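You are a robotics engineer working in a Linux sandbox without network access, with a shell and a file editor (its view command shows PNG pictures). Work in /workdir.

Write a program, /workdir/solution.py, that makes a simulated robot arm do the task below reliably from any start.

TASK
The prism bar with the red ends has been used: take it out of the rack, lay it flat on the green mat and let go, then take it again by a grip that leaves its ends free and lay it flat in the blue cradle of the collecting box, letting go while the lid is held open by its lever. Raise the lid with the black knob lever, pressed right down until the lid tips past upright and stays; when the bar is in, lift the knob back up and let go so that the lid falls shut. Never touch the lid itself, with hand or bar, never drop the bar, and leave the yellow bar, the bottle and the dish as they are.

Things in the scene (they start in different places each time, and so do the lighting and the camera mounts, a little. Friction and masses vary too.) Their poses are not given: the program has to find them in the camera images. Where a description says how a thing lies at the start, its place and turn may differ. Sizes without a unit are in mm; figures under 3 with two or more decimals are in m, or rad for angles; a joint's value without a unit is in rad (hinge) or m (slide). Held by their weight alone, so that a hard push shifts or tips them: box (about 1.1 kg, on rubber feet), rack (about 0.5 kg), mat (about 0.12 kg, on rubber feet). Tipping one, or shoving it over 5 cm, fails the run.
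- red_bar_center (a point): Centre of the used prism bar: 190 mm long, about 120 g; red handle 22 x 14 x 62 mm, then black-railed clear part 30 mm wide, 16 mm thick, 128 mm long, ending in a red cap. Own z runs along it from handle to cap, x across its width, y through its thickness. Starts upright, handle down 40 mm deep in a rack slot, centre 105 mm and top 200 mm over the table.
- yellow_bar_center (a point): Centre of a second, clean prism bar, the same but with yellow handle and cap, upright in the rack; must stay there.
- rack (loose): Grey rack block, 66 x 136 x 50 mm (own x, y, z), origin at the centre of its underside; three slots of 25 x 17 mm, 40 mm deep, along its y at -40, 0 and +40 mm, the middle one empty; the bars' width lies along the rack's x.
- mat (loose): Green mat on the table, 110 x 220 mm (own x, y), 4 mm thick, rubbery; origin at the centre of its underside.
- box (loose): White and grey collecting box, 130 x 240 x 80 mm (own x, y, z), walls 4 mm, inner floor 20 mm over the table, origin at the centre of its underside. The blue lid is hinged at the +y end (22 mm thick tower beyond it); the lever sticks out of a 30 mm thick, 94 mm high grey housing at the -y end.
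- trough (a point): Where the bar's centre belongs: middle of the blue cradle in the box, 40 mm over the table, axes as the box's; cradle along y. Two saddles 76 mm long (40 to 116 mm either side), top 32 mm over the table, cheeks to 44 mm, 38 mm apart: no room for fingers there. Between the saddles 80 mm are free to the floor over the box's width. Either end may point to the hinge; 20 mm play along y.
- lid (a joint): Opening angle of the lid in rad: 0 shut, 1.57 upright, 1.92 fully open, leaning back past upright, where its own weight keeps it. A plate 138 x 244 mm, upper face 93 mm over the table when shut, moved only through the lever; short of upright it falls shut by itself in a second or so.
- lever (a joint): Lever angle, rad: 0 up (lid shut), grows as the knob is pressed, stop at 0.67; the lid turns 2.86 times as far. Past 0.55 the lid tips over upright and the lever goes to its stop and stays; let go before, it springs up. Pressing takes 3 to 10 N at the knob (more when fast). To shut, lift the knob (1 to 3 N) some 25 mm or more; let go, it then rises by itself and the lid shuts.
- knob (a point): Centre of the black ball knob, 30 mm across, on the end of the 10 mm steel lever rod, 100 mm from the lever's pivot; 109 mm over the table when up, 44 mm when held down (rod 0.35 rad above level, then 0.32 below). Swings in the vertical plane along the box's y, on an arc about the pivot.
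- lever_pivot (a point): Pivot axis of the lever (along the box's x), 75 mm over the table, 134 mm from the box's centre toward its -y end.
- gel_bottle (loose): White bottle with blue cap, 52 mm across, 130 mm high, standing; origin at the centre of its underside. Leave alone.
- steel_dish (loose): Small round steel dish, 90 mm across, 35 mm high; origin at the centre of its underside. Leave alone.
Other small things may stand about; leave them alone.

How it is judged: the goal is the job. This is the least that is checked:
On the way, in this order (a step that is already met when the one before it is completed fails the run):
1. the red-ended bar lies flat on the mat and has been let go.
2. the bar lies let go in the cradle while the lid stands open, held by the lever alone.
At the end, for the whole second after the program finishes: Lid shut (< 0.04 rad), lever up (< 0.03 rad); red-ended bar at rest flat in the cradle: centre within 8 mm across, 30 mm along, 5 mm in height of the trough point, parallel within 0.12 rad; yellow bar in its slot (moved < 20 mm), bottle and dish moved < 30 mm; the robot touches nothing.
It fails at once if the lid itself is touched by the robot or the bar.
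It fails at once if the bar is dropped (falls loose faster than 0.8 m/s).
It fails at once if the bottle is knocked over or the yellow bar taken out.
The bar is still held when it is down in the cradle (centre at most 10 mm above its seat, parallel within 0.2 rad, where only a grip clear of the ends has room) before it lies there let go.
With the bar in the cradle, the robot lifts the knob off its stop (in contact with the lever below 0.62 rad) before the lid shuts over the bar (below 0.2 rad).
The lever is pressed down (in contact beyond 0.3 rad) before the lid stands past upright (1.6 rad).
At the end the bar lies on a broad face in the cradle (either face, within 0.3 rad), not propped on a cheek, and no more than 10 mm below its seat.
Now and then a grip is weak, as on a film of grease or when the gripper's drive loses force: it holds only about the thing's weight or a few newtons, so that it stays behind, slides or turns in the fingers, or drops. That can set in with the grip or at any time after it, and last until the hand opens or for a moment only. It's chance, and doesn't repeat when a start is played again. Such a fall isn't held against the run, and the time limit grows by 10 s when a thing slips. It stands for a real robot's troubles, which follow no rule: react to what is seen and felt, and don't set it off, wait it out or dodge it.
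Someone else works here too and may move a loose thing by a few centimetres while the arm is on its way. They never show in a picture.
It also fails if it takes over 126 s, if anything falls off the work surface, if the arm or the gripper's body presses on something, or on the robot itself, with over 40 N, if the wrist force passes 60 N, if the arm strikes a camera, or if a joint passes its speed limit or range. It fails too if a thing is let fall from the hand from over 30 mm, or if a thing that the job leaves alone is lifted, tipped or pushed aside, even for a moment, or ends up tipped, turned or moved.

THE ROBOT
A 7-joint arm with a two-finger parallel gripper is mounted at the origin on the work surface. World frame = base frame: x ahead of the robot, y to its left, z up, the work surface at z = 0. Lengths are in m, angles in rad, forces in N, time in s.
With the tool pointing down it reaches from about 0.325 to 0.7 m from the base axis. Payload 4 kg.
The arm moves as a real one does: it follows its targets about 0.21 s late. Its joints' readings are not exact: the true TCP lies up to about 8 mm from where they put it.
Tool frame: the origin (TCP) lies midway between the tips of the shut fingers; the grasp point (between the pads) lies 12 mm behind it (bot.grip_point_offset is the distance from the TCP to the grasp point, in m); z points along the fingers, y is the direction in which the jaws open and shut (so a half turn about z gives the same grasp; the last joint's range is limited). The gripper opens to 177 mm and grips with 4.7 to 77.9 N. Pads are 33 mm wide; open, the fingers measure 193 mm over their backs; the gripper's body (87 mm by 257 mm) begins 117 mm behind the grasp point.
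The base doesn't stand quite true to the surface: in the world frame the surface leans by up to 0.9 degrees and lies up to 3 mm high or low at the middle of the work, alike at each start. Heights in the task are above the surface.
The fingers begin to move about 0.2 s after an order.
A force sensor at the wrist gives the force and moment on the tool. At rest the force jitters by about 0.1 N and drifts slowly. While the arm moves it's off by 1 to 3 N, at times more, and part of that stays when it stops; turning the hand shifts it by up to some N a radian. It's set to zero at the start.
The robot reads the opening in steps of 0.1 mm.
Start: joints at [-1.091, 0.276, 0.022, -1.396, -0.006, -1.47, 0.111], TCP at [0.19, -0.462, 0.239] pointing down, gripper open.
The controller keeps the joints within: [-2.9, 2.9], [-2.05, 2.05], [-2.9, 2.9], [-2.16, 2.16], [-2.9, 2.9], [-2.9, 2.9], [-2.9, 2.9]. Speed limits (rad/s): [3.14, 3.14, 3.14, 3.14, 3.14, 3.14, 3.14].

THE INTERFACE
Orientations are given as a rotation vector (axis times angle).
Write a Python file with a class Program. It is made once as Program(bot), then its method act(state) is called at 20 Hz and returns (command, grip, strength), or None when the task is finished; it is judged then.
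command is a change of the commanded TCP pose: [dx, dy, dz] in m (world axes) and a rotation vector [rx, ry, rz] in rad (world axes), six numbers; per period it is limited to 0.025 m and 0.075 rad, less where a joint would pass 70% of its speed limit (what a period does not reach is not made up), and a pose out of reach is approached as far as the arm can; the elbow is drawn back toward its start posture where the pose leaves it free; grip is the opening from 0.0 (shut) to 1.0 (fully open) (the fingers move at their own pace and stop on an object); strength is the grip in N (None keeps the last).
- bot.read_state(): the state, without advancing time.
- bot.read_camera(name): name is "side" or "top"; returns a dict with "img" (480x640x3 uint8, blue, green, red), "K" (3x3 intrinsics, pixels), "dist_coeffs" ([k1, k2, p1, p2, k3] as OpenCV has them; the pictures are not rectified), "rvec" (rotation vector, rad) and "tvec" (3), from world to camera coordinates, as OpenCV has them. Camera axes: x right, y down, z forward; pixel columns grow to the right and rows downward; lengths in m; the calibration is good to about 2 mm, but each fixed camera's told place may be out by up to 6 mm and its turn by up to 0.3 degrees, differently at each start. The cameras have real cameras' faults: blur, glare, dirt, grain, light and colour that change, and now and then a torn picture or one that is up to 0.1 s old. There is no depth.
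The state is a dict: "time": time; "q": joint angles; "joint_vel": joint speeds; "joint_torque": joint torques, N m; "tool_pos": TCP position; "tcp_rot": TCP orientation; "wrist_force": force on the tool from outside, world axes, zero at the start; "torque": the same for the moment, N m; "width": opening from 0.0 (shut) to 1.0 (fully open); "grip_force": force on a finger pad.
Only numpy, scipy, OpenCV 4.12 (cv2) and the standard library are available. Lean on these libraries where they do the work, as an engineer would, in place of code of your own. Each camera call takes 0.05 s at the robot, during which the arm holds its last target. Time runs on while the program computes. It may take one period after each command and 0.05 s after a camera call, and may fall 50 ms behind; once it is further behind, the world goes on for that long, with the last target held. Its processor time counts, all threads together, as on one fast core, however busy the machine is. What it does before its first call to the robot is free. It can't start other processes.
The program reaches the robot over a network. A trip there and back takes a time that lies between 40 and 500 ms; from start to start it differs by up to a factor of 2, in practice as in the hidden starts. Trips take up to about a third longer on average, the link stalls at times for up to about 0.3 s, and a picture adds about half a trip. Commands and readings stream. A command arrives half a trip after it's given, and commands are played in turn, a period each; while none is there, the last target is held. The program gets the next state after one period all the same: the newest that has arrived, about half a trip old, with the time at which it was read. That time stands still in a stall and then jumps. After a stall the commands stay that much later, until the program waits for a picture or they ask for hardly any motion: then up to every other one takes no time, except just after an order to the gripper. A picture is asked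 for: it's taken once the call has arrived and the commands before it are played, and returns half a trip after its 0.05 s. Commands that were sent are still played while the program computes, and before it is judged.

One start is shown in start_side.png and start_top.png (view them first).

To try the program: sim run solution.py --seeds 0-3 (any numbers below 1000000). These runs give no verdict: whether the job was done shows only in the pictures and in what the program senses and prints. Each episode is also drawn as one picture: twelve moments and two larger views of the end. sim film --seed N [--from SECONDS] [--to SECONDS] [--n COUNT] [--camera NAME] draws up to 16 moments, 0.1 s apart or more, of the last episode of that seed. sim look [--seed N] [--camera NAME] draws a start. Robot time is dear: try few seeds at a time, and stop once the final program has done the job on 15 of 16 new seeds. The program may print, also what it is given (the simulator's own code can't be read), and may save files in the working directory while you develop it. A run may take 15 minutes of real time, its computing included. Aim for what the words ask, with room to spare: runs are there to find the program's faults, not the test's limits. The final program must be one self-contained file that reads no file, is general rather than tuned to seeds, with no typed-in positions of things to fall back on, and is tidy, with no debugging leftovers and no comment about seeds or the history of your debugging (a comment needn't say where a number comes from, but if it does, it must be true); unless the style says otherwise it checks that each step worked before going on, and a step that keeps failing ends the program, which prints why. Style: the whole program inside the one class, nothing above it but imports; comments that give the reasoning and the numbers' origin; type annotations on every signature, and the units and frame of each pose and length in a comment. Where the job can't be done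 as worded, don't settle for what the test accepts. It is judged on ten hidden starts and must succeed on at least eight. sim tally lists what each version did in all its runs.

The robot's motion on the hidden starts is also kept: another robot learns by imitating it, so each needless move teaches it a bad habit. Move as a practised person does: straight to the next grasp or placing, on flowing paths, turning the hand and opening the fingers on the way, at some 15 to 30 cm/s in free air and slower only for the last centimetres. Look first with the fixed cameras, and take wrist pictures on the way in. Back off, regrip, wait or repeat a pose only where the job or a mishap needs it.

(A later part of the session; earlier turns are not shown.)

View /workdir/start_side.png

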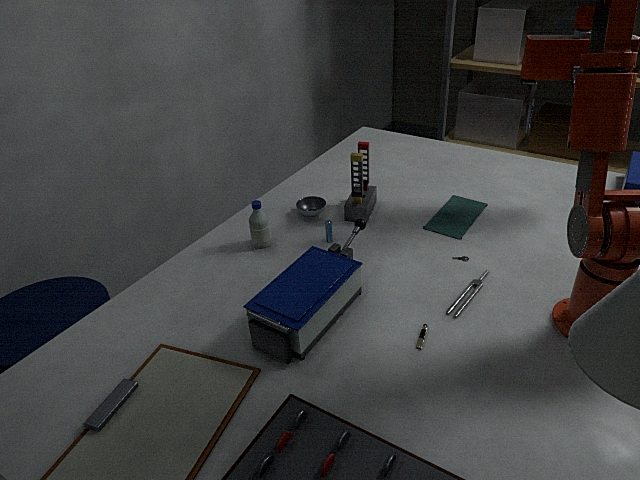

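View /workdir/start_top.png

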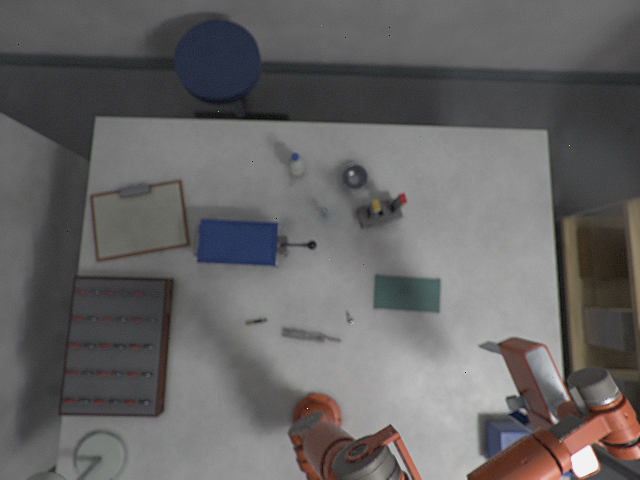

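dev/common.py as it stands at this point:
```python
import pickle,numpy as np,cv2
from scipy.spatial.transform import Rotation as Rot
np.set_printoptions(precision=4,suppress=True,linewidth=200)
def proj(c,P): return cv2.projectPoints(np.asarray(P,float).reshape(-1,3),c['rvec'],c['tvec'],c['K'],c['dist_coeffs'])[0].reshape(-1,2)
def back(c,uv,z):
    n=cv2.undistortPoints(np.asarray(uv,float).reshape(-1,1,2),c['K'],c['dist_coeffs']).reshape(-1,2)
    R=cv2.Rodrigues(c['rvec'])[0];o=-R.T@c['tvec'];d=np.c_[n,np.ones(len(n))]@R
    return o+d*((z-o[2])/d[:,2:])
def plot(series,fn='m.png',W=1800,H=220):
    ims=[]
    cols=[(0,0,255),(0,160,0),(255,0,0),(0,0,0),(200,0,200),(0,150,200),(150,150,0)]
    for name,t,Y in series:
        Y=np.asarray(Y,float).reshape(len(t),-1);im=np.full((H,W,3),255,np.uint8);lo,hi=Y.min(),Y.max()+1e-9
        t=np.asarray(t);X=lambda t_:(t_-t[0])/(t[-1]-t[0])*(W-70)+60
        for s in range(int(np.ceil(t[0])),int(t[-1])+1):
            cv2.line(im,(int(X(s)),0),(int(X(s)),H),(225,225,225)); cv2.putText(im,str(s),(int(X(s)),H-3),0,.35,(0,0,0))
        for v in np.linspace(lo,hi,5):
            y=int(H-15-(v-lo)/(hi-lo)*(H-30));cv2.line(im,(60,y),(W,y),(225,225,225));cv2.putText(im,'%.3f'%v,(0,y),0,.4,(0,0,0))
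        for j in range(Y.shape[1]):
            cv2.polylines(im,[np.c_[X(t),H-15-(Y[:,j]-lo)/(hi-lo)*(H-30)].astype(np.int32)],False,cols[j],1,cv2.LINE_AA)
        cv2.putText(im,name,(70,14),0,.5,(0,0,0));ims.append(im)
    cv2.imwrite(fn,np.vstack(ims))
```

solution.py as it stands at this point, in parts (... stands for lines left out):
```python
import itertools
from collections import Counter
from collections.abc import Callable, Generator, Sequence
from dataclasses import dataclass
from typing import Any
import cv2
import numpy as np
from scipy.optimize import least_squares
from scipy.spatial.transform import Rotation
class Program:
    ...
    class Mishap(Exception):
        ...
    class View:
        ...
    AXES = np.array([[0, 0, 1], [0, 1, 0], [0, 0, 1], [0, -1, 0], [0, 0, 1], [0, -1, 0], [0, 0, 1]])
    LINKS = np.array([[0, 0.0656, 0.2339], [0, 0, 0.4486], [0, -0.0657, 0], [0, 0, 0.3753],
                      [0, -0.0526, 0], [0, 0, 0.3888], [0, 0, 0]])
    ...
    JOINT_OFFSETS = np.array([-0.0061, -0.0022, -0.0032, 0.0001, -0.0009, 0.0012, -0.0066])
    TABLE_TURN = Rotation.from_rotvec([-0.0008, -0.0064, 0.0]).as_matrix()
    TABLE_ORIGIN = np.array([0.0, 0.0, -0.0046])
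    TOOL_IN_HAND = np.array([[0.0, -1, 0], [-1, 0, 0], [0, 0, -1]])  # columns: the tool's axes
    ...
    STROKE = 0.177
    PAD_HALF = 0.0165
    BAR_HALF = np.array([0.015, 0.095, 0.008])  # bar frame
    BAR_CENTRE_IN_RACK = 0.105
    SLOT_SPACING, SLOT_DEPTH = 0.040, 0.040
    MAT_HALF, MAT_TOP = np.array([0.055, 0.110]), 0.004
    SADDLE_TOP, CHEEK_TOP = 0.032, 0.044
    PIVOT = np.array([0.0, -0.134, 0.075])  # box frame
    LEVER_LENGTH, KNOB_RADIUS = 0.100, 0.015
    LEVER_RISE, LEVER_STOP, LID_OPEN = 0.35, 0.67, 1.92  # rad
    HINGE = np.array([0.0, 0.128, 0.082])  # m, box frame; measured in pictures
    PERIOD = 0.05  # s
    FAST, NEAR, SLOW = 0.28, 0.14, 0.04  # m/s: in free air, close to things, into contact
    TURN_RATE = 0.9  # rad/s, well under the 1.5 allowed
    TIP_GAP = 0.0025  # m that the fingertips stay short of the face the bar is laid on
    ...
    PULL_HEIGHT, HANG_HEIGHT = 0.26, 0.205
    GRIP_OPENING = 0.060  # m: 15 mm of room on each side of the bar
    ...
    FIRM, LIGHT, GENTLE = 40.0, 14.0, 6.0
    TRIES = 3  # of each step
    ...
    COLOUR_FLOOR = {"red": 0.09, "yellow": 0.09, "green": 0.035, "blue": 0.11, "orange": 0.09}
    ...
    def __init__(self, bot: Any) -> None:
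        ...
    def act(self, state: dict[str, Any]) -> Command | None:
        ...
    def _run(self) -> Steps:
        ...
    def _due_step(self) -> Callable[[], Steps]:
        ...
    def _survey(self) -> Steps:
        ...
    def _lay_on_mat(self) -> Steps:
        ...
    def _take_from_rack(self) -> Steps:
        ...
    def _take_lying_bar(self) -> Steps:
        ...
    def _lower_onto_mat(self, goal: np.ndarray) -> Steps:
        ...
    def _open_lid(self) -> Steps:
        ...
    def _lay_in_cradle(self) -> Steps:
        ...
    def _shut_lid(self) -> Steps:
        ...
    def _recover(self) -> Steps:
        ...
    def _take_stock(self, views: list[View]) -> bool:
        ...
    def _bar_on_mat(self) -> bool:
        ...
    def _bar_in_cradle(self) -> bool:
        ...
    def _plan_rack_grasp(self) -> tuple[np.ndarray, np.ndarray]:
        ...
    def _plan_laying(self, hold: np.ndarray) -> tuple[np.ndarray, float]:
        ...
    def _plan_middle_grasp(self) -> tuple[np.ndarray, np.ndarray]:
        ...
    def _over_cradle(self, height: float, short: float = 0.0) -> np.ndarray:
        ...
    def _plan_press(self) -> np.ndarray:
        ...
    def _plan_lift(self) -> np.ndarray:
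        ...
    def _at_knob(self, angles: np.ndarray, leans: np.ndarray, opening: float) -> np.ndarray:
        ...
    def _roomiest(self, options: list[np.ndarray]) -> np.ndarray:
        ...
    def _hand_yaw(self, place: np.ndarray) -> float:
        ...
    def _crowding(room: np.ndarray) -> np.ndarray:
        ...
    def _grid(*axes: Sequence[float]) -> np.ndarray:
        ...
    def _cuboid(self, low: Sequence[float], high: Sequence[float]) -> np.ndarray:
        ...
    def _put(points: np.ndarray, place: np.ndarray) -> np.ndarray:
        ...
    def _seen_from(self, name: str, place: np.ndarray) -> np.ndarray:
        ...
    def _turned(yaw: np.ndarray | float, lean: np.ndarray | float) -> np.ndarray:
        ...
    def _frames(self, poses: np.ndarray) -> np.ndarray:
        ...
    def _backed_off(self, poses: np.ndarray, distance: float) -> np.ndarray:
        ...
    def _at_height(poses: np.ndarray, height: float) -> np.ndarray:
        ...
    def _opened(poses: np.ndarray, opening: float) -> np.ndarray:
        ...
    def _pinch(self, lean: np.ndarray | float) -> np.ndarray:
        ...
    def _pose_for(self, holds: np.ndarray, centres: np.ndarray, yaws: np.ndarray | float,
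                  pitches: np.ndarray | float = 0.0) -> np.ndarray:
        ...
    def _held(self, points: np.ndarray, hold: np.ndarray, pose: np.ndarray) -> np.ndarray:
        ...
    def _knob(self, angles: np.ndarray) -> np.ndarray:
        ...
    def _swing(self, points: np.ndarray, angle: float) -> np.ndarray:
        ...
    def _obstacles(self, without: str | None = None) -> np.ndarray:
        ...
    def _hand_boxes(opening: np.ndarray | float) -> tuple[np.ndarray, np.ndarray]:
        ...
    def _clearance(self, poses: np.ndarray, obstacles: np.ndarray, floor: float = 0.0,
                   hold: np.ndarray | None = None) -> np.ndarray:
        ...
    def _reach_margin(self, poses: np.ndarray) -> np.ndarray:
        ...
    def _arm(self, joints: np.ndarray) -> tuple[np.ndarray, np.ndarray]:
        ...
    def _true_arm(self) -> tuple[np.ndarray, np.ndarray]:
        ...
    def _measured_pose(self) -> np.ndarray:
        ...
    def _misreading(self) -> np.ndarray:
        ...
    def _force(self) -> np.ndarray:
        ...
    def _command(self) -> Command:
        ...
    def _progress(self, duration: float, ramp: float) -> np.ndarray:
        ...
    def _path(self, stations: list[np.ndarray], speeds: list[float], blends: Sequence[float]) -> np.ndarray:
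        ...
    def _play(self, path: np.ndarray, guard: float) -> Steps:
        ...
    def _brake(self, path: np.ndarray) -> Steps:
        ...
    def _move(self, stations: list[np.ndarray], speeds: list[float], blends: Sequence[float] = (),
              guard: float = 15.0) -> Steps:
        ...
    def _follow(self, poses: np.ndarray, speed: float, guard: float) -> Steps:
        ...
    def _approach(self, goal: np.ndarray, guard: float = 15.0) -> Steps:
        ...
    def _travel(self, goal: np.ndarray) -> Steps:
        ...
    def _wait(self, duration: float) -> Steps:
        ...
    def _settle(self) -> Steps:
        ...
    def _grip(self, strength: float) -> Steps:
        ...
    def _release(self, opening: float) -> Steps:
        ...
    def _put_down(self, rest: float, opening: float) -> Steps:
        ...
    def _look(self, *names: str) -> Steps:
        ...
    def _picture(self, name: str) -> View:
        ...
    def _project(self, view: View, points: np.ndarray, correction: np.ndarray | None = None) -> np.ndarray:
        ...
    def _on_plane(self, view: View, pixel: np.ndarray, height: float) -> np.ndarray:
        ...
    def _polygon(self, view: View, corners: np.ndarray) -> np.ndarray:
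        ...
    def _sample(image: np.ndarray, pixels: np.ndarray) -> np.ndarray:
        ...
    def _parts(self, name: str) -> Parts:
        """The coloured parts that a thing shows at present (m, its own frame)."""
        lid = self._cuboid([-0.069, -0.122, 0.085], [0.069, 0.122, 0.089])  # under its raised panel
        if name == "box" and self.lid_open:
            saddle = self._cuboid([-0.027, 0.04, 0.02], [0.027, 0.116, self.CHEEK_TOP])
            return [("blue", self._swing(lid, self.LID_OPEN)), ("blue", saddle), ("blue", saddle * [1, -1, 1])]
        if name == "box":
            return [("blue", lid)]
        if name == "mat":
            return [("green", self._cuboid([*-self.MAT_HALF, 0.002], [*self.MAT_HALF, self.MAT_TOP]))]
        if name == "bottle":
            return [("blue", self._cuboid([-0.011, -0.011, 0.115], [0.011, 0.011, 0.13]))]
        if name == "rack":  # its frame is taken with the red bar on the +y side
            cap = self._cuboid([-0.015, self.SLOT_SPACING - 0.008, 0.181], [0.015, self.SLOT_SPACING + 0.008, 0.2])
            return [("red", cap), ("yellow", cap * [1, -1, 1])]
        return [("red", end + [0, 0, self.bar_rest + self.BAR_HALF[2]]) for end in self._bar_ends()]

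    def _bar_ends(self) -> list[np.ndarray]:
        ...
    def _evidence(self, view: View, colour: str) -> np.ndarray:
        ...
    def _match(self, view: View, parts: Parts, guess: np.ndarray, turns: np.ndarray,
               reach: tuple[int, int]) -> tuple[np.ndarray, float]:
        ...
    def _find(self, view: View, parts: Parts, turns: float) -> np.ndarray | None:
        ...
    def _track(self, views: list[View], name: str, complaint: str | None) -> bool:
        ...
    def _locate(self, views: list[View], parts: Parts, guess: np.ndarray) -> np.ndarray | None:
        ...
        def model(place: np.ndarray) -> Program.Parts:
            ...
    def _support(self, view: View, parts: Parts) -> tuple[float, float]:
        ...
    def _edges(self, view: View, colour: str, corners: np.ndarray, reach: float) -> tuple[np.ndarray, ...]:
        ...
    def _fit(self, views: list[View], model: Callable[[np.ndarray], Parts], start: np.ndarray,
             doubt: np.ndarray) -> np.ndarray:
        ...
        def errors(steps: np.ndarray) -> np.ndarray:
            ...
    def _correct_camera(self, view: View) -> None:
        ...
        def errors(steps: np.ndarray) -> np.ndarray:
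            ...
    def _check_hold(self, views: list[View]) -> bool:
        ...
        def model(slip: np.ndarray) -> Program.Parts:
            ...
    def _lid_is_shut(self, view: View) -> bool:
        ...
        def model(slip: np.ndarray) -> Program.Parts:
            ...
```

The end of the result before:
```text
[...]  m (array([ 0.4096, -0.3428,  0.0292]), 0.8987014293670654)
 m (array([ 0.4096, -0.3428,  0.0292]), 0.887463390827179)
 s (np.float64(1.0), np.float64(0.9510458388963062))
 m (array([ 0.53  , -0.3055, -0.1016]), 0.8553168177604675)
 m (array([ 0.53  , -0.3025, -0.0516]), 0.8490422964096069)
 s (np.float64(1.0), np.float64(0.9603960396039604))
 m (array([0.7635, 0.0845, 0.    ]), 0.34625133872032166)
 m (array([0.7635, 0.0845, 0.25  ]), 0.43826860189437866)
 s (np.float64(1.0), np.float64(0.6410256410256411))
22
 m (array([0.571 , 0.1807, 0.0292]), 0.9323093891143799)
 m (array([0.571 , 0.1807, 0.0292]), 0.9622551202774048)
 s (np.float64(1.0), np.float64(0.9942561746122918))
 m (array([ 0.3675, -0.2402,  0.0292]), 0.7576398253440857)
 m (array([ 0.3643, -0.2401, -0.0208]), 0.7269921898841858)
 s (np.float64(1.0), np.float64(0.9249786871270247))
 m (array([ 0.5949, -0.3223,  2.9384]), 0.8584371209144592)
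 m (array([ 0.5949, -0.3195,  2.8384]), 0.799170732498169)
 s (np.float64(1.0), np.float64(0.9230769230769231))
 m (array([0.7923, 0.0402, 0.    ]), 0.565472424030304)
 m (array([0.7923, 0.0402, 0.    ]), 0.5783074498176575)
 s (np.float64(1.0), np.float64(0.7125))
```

```bash
cd /workdir; mkdir -p logs; sed -i 's/\[-0.011, -0.011, 0.115\], \[0.011, 0.011, 0.13\]/[-0.007, -0.007, 0.12], [0.007, 0.007, 0.13]/' solution.py
cat > dev/wrap_tail.py <<'E'

import pickle, time as _time
Base = Program
class Program(Base):
    def __init__(s, bot):
        s.L={'pics':[],'log':[],'over':[]}
        class B:
            def read_state(_): return bot.read_state()
            def read_camera(_,n):
                c=bot.read_camera(n); s.L['pics'].append((n,c,bot.read_state())); return c
        super().__init__(B())
    def act(s, st):
        t=_time.process_time()
        try: r=super().act(st)
        except Exception:
            s.save(); raise
        s.L['log'].append((st,s.pose.copy(),_time.process_time()-t))
        if r is None: s.save()
        return r
    def save(s):
        fn='/workdir/logs/%d.pkl'%int(abs(s.L['pics'][0][1]['tvec'][0])*1e6); pickle.dump(s.L,open(fn,'wb')); print(fn)
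    def T(s): return '%5.1f'%s.state['time']
    def _support(s,v,parts):
        r=super()._support(v,parts); s.last=r
        s.L['over'].append((len(s.L['pics'])-1,v.name,[s._project(v,c) for _,c in parts],v.free.copy())); return r
    def _track(s,views,name,complaint):
        old=s.places[name].copy()
        try: return super()._track(views,name,complaint)
        finally: s.line.append('%s %s s%.2f a%.2f'%(name,((s.places[name]-old)*1000).round().astype(int),*s.last))
    line=[]
    def _look(s,*n):
        if s.line: print('      ',' | '.join(s.line)); s.line=[]
        r=yield from super()._look(*n)
        s.line.append(s.T()+' '+s._due_step().__name__+' n=%s'%[len(s.sightings[v.name][0][0]) if s.sightings[v.name] else 0 for v in r]+' err%s'%((s._measured_pose()-s.pose)[:3]*1000).round(1))
        return r
    def _check_hold(s,v):
        r=super()._check_hold(v); s.line.append('hold %s s%.2f a%.2f'%(s.hold.round(2),*s.last)); return r
    def _put_down(s,rest,o):
        f=s._force(); r=yield from super()._put_down(rest,o)
        s.line.append('put F%s->%s'%(f.round(1),s._force().round(1)))
        if rest>.02: s.cr=1
    def _bar_in_cradle(s):
        s.line.append('INCRADLE %s'%(s._seen_from('box',s.places['bar'])*1000).round(1)); return super()._bar_in_cradle()
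    def _lid_is_shut(s,v):
        r=super()._lid_is_shut(v); print('      ',' | '.join(s.line),'shut',r); s.line=[]; return r
E
cat > dev/go.sh <<'E'
cd /workdir; cat solution.py dev/wrap_tail.py ${2:-/dev/null} > dev/wrapped.py; sim run dev/wrapped.py --seeds $1
E
bash dev/go.sh 2-3
```

```text
seed 2: ran (38.06 s, 0.78 s of it while the program computed)
  peaks (forces smoothed over 0.04 s; joint_speed as a share of its limit): {'wrist_N': 6.45, 'joint_speed': 0.53}; upsets: ['mat was moved 19 mm at 5.6 s']
  printed:
             4.1 _lay_on_mat n=[113] err[-2.5 -0.2  3.2] | rack [ -4   0 -21] s1.00 a0.93
            10.5 _lay_on_mat n=[153] err[-2.1  0.8  2.4] | mat [ 13 -12   3] s0.65 a0.75 | hold [-0.5 -1.   0.   0. ] s0.68 a0.86 | put F[-0.3 -1.2 -1.7]->[-0.6 -0.7 -0.2]
            15.1 _open_lid n=[110] err[-2.5 -0.3  3.2] | box [-4  1 -1] s0.65 a0.98 | mat [  0   3 -14] s0.94 a0.81 | bar [ -3  -1 -59] s1.00 a0.86
            19.5 _lay_in_cradle n=[88] err[-4.  -0.4  2.6] | box [2 0 2] s1.00 a0.89 | bar [ -1   5 -61] s0.30 a0.80
            24.9 _lay_in_cradle n=[174, 119] err[ 1.1 -0.5 -0.3] | box [-1 -4 -2] s0.55 a0.88 | hold [ 0. -1.  0.  0.] s0.30 a0.69 | put F[-1.  -0.7 -1.1]->[-0.4 -0.6  0.4]
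            31.0 _shut_lid n=[97] err[-0.5  1.5  0. ] | box [1 3 7] s1.00 a0.79 | bar [ 0  0 56] s1.00 a0.91 | INCRADLE [-1.0000e-01 -3.1000e+00  3.1909e+03]
            36.5 _shut_lid n=[169] err[-0.2 -0.2 -0.5] shut True
    Done: the bar lies in the cradle and the lid is shut.
    /workdir/logs/27958.pkl
seed 3: ran (54.87 s, 1.04 s of it while the program computed)
  peaks (forces smoothed over 0.04 s; joint_speed as a share of its limit): {'wrist_N': 9.14, 'joint_speed': 0.56}; upsets: ['mat was moved 25 mm at 2.4 s']
  printed:
             4.2 _lay_on_mat n=[130] err[-2.2 -0.3  3. ] | rack [-2  3 -5] s1.00 a0.94
            10.9 _lay_on_mat n=[154] err[-1.7  1.6  2.3] | mat [-14  25   2] s0.80 a0.83 | hold [-0.5 -1.   0.   0. ] s0.67 a0.89 | put F[ 0.4 -0.3 -2.5]->[ 0.3 -0.7 -0.2]
            16.1 _open_lid n=[124] err[-2.3 -0.3  3.1] | box [-2  4 -4] s0.71 a0.98 | mat [ 0  0 -3] s0.97 a0.84 | bar [ -4  -2 -49] s1.00 a0.88
            20.7 _lay_in_cradle n=[78] err[-1.2  0.8 -0.8] | box [ 3  1 10] s1.00 a0.81 | bar [ -3   6 -10] s0.27 a0.87
    26.7 s, lay in cradle: the lid does not stand open
            26.7 _lay_in_cradle n=[192, 98] err[ 1.3 -0.4  0.3] | box [0 0 0] s0.58 a0.60
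            29.6 _lay_on_mat n=[111] err[-1.   1.2 -0.1] | mat [ 3 -1  9] s0.22 a0.83 | hold [ 0. -1.  0.  0.] s0.22 a0.72 | put F[-0.5  0.3 -1.7]->[ 0.2 -0.5 -0.7]
            33.9 _lay_in_cradle n=[80] err[-0.1 -0.7 -0.1] | box [ 1  0 -2] s1.00 a0.80 | bar [ 8 -1 94] s0.19 a0.93
    40.0 s, lay in cradle: the lid does not stand open
            40.0 _lay_in_cradle n=[192, 112] err[0.4 0.1 0.2] | box [0 0 0] s0.59 a0.59
            42.9 _lay_on_mat n=[114] err[-0.8  1.  -0.1] | mat [-1  0 -8] s0.23 a0.80 | hold [ 0. -1.  0.  0.] s0.22 a0.75 | put F[ 0.7 -0.6 -1.9]->[ 0.3 -0.7 -0.5]
            47.1 _lay_in_cradle n=[81] err[-0.1 -0.6 -0. ] | box [0 0 2] s1.00 a0.81 | bar [  9  -1 102] s0.23 a0.87
    53.2 s, lay in cradle: the lid does not stand open
    Giving up: 'lay in cradle' failed 3 times.
    /workdir/logs/12601.pkl
seed 2 drawn, picture: /workdir/pics/film_32_2.png
seed 3 drawn, picture: /workdir/pics/film_32_3.png
2 run
```

```bash
cd /workdir/dev; cat > show.py <<'E'
import sys
from common import *
L=pickle.load(open(f'../logs/{sys.argv[1]}.pkl','rb'));sel=[int(a) for a in sys.argv[2:]] or range(1,len(L['pics']))
T=[]
for i in sel:
    n,c,st=L['pics'][i];S=2;x0,y0=(170,130) if n=='top' else (200,110)
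    im=cv2.resize(c['img'][y0:y0+230,x0:x0+320],None,fx=S,fy=S,interpolation=cv2.INTER_CUBIC)
    for j,nm,U,free in L['over']:
        if nm==n and (j==i or (j==i+1 and n=='side' and L['pics'][j][0]=='top')):
            for u in U: cv2.polylines(im,[cv2.convexHull(np.round((u-[x0,y0]+.5)*S-.5).astype(np.int32))],True,(0,255,0),1)
            m=cv2.resize(free[y0:y0+230,x0:x0+320],None,fx=S,fy=S,interpolation=0);cv2.drawContours(im,cv2.findContours(1-m,0,1)[0],-1,(255,255,0),1)
    cv2.putText(im,'%d %.1f'%(i,st['time']),(5,15),0,.6,(0,0,255),2);T.append(im)
while len(T)%3: T.append(T[0]*0)
cv2.imwrite('../m.png',np.vstack([np.hstack(T[i:i+3]) for i in range(0,len(T),3)]))
log=L['log'];t=np.array([l[0]['time'] for l in log]);P=np.array([l[0]['tool_pos'] for l in log]);C=np.array([l[1] for l in log])
plot([('P',t,P),('v',t,np.r_[0,np.linalg.norm(np.diff(C[:,:3],axis=0),axis=1)*20]),('q',t,[l[0]['q'] for l in log]),('F',t,[l[0]['wrist_force'] for l in log]),('T',t,[l[0]['torque'] for l in log]),('w',t,np.c_[np.clip([l[0]['width']*177 for l in log],0,65),[l[0]['grip_force'] for l in log]])],'../m2.png',H=190)
E
python3 show.py 12601 1 2 3 4 5 6 7 8 9
```

View /workdir/m.png

View /workdir/pics/film_32_2.png

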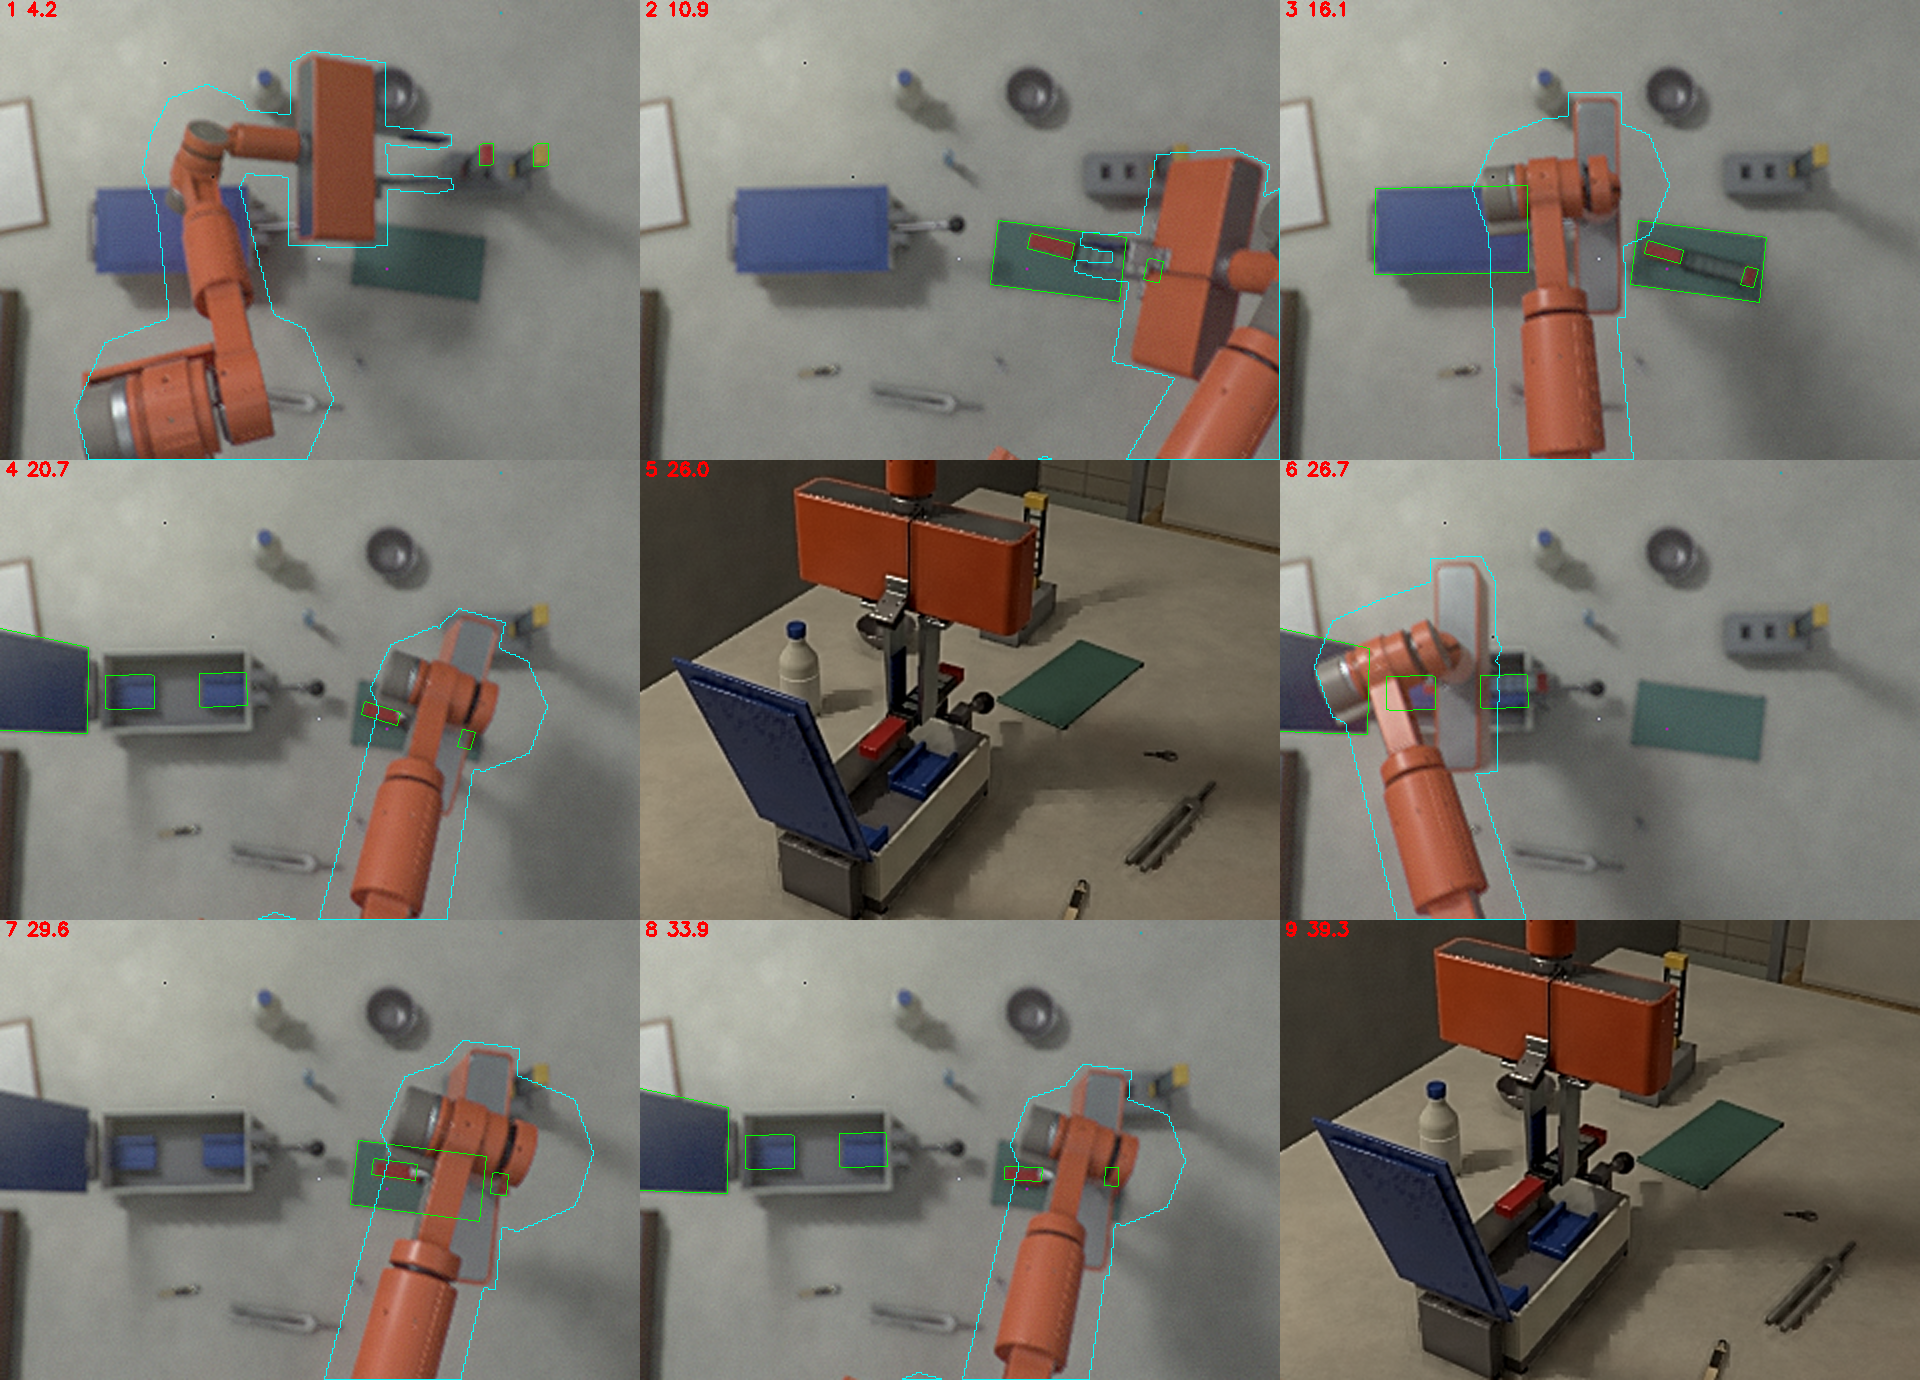

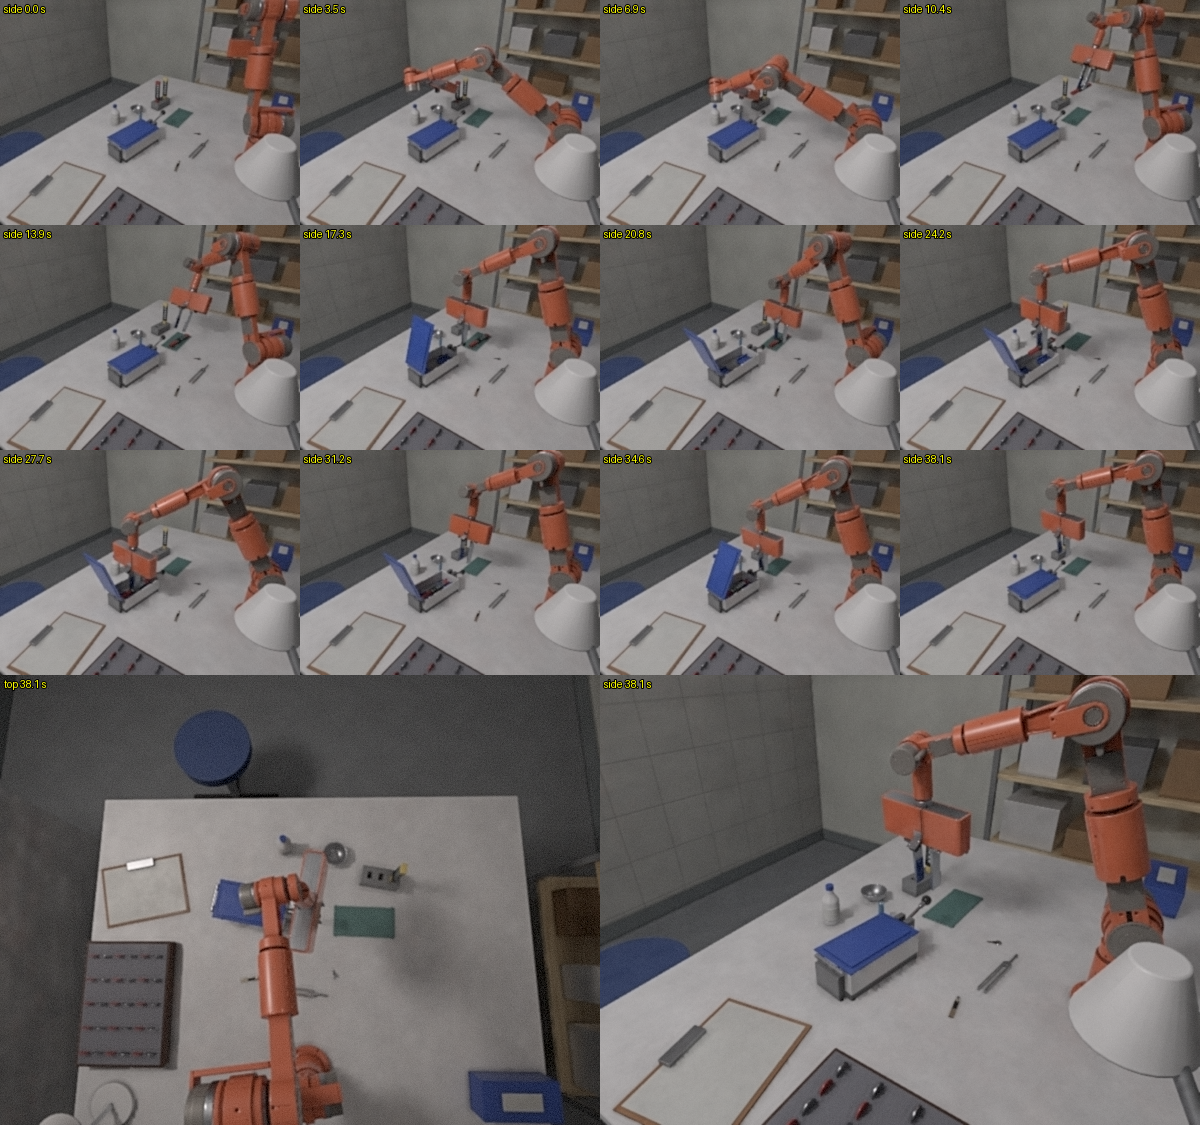

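```bash
cd /workdir/dev; export OPENBLAS_NUM_THREADS=1; cat > replay.py <<'E'
import sys; sys.path.insert(0,'/workdir')
from common import *
from solution import Program
class Bot:
    def __init__(s,L): s.L=L; s.i=0
    def read_state(s): return s.L['pics'][s.i][2]
    def read_camera(s,n): assert s.L['pics'][s.i][0]==n; return s.L['pics'][s.i][1]
def load(k):
    L=pickle.load(open(f'/workdir/logs/{k}.pkl','rb'));b=Bot(L);p=Program(b);list(p._survey())
    def view(i):
        b.i=i;v=p._picture(L['pics'][i][0]);p._correct_camera(v);return v
    return L,p,view
E
python3 - <<'E'
from replay import *
L,p,view=load(27958)
for i in range(1,8): v=view(i); print(i,v.name,p.corrections[v.name]*1000)
p.lid_open=True;p._track([v],'box',None);p.bar_rest=.032;p.places['bar']=p.places['box']+[0,0,np.pi]
parts=p._parts('bar');print(p.places['box']);r=p._match(v,parts,p.places['bar'],np.linspace(-.3,.3,13),(20,20));print(r)
model=lambda x:[(c,p._put(k,x)) for c,k in parts]
x=r[0]
for _ in range(3): x=p._fit([v],model,x,np.array([.005,.005,.05]));print(x)
c=L['pics'][7][1];ce=p._project(v,np.r_[x[:2],.04])[0];x0,y0=(ce-[45,25]).astype(int);S=14
im=cv2.resize(c['img'][y0:y0+50,x0:x0+90],None,fx=S,fy=S,interpolation=cv2.INTER_CUBIC);f=lambda u:np.round((u-[x0,y0]+.5)*S-.5).astype(np.int32)
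for col,k in model(x):
    cv2.polylines(im,[cv2.convexHull(f(p._project(v,k)))],True,(0,255,0),1)
    for u in f(p._edges(v,col,k,1.5)[1]): cv2.circle(im,tuple(u),3,(0,255,255),-1)
cv2.imwrite('../m.png',im)
log=L['log'];t=np.array([l[0]['time'] for l in log])
for n,c,st in L['pics'][1:]:
    i=np.searchsorted(t,st['time']+.25);print(n,st['time'],np.abs(st['joint_vel']).max(),(log[min(i,len(t)-1)][0]['tool_pos']-st['tool_pos'])*1000)
E
python3 - <<'E'
import subprocess,shutil
shutil.copy('../m.png','../m3.png');subprocess.run('python3 show.py 27958',shell=True)
E
```

View /workdir/m3.png

View /workdir/m2.png

```text
1 top [-2.0303 -0.4912 -0.7093  0.3771 -1.5442  0.2571]
2 top [-2.5666 -1.1815  1.0463  0.7247 -1.3593  0.6389]
3 top [-2.4319  0.3049  0.4364  0.2313 -1.4725  0.0255]
4 top [-2.3448 -0.1194  0.0387  0.4016 -1.5669  0.3888]
5 side [-1.0293 -2.6174 -1.5557 -0.1924 -1.6264  1.7091]
6 top [-2.339  -1.2262 -1.9589  0.914  -1.6341 -0.0535]
7 top [-2.2209 -0.3206 -1.5217  0.2761 -1.5468 -0.0835]
[ 0.5564  0.1974 -0.1779]
(array([0.5531, 0.1941, 2.9637]), 0.719168484210968)
[0.5524 0.1947 2.9808]
[0.5523 0.1947 2.982 ]
[0.5523 0.1946 2.9823]
top 4.125 0.07841267126404515 [-0.0666 -0.0082 -0.7009]
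top 10.4667 0.040904670566348396 [-0.4753 -0.8571 -0.2074]
top 15.0833 0.02516208947189138 [ 0.0671  0.2514 -0.0333]
top 19.5417 0.011796506632495353 [ 0.5028  0.418  -0.2843]
side 24.4667 0.01611777947627629 [-0.39    0.0422 -0.3978]
top 24.8667 0.0047717965914372395 [-0.2493  0.8011 -0.0296]
top 31.0 0.0047956590977580905 [ 0.0246 -0.0131 -0.076 ]
side 36.5333 0.006360599044406109 [  0.4287  -0.3991 -15.8863]
```

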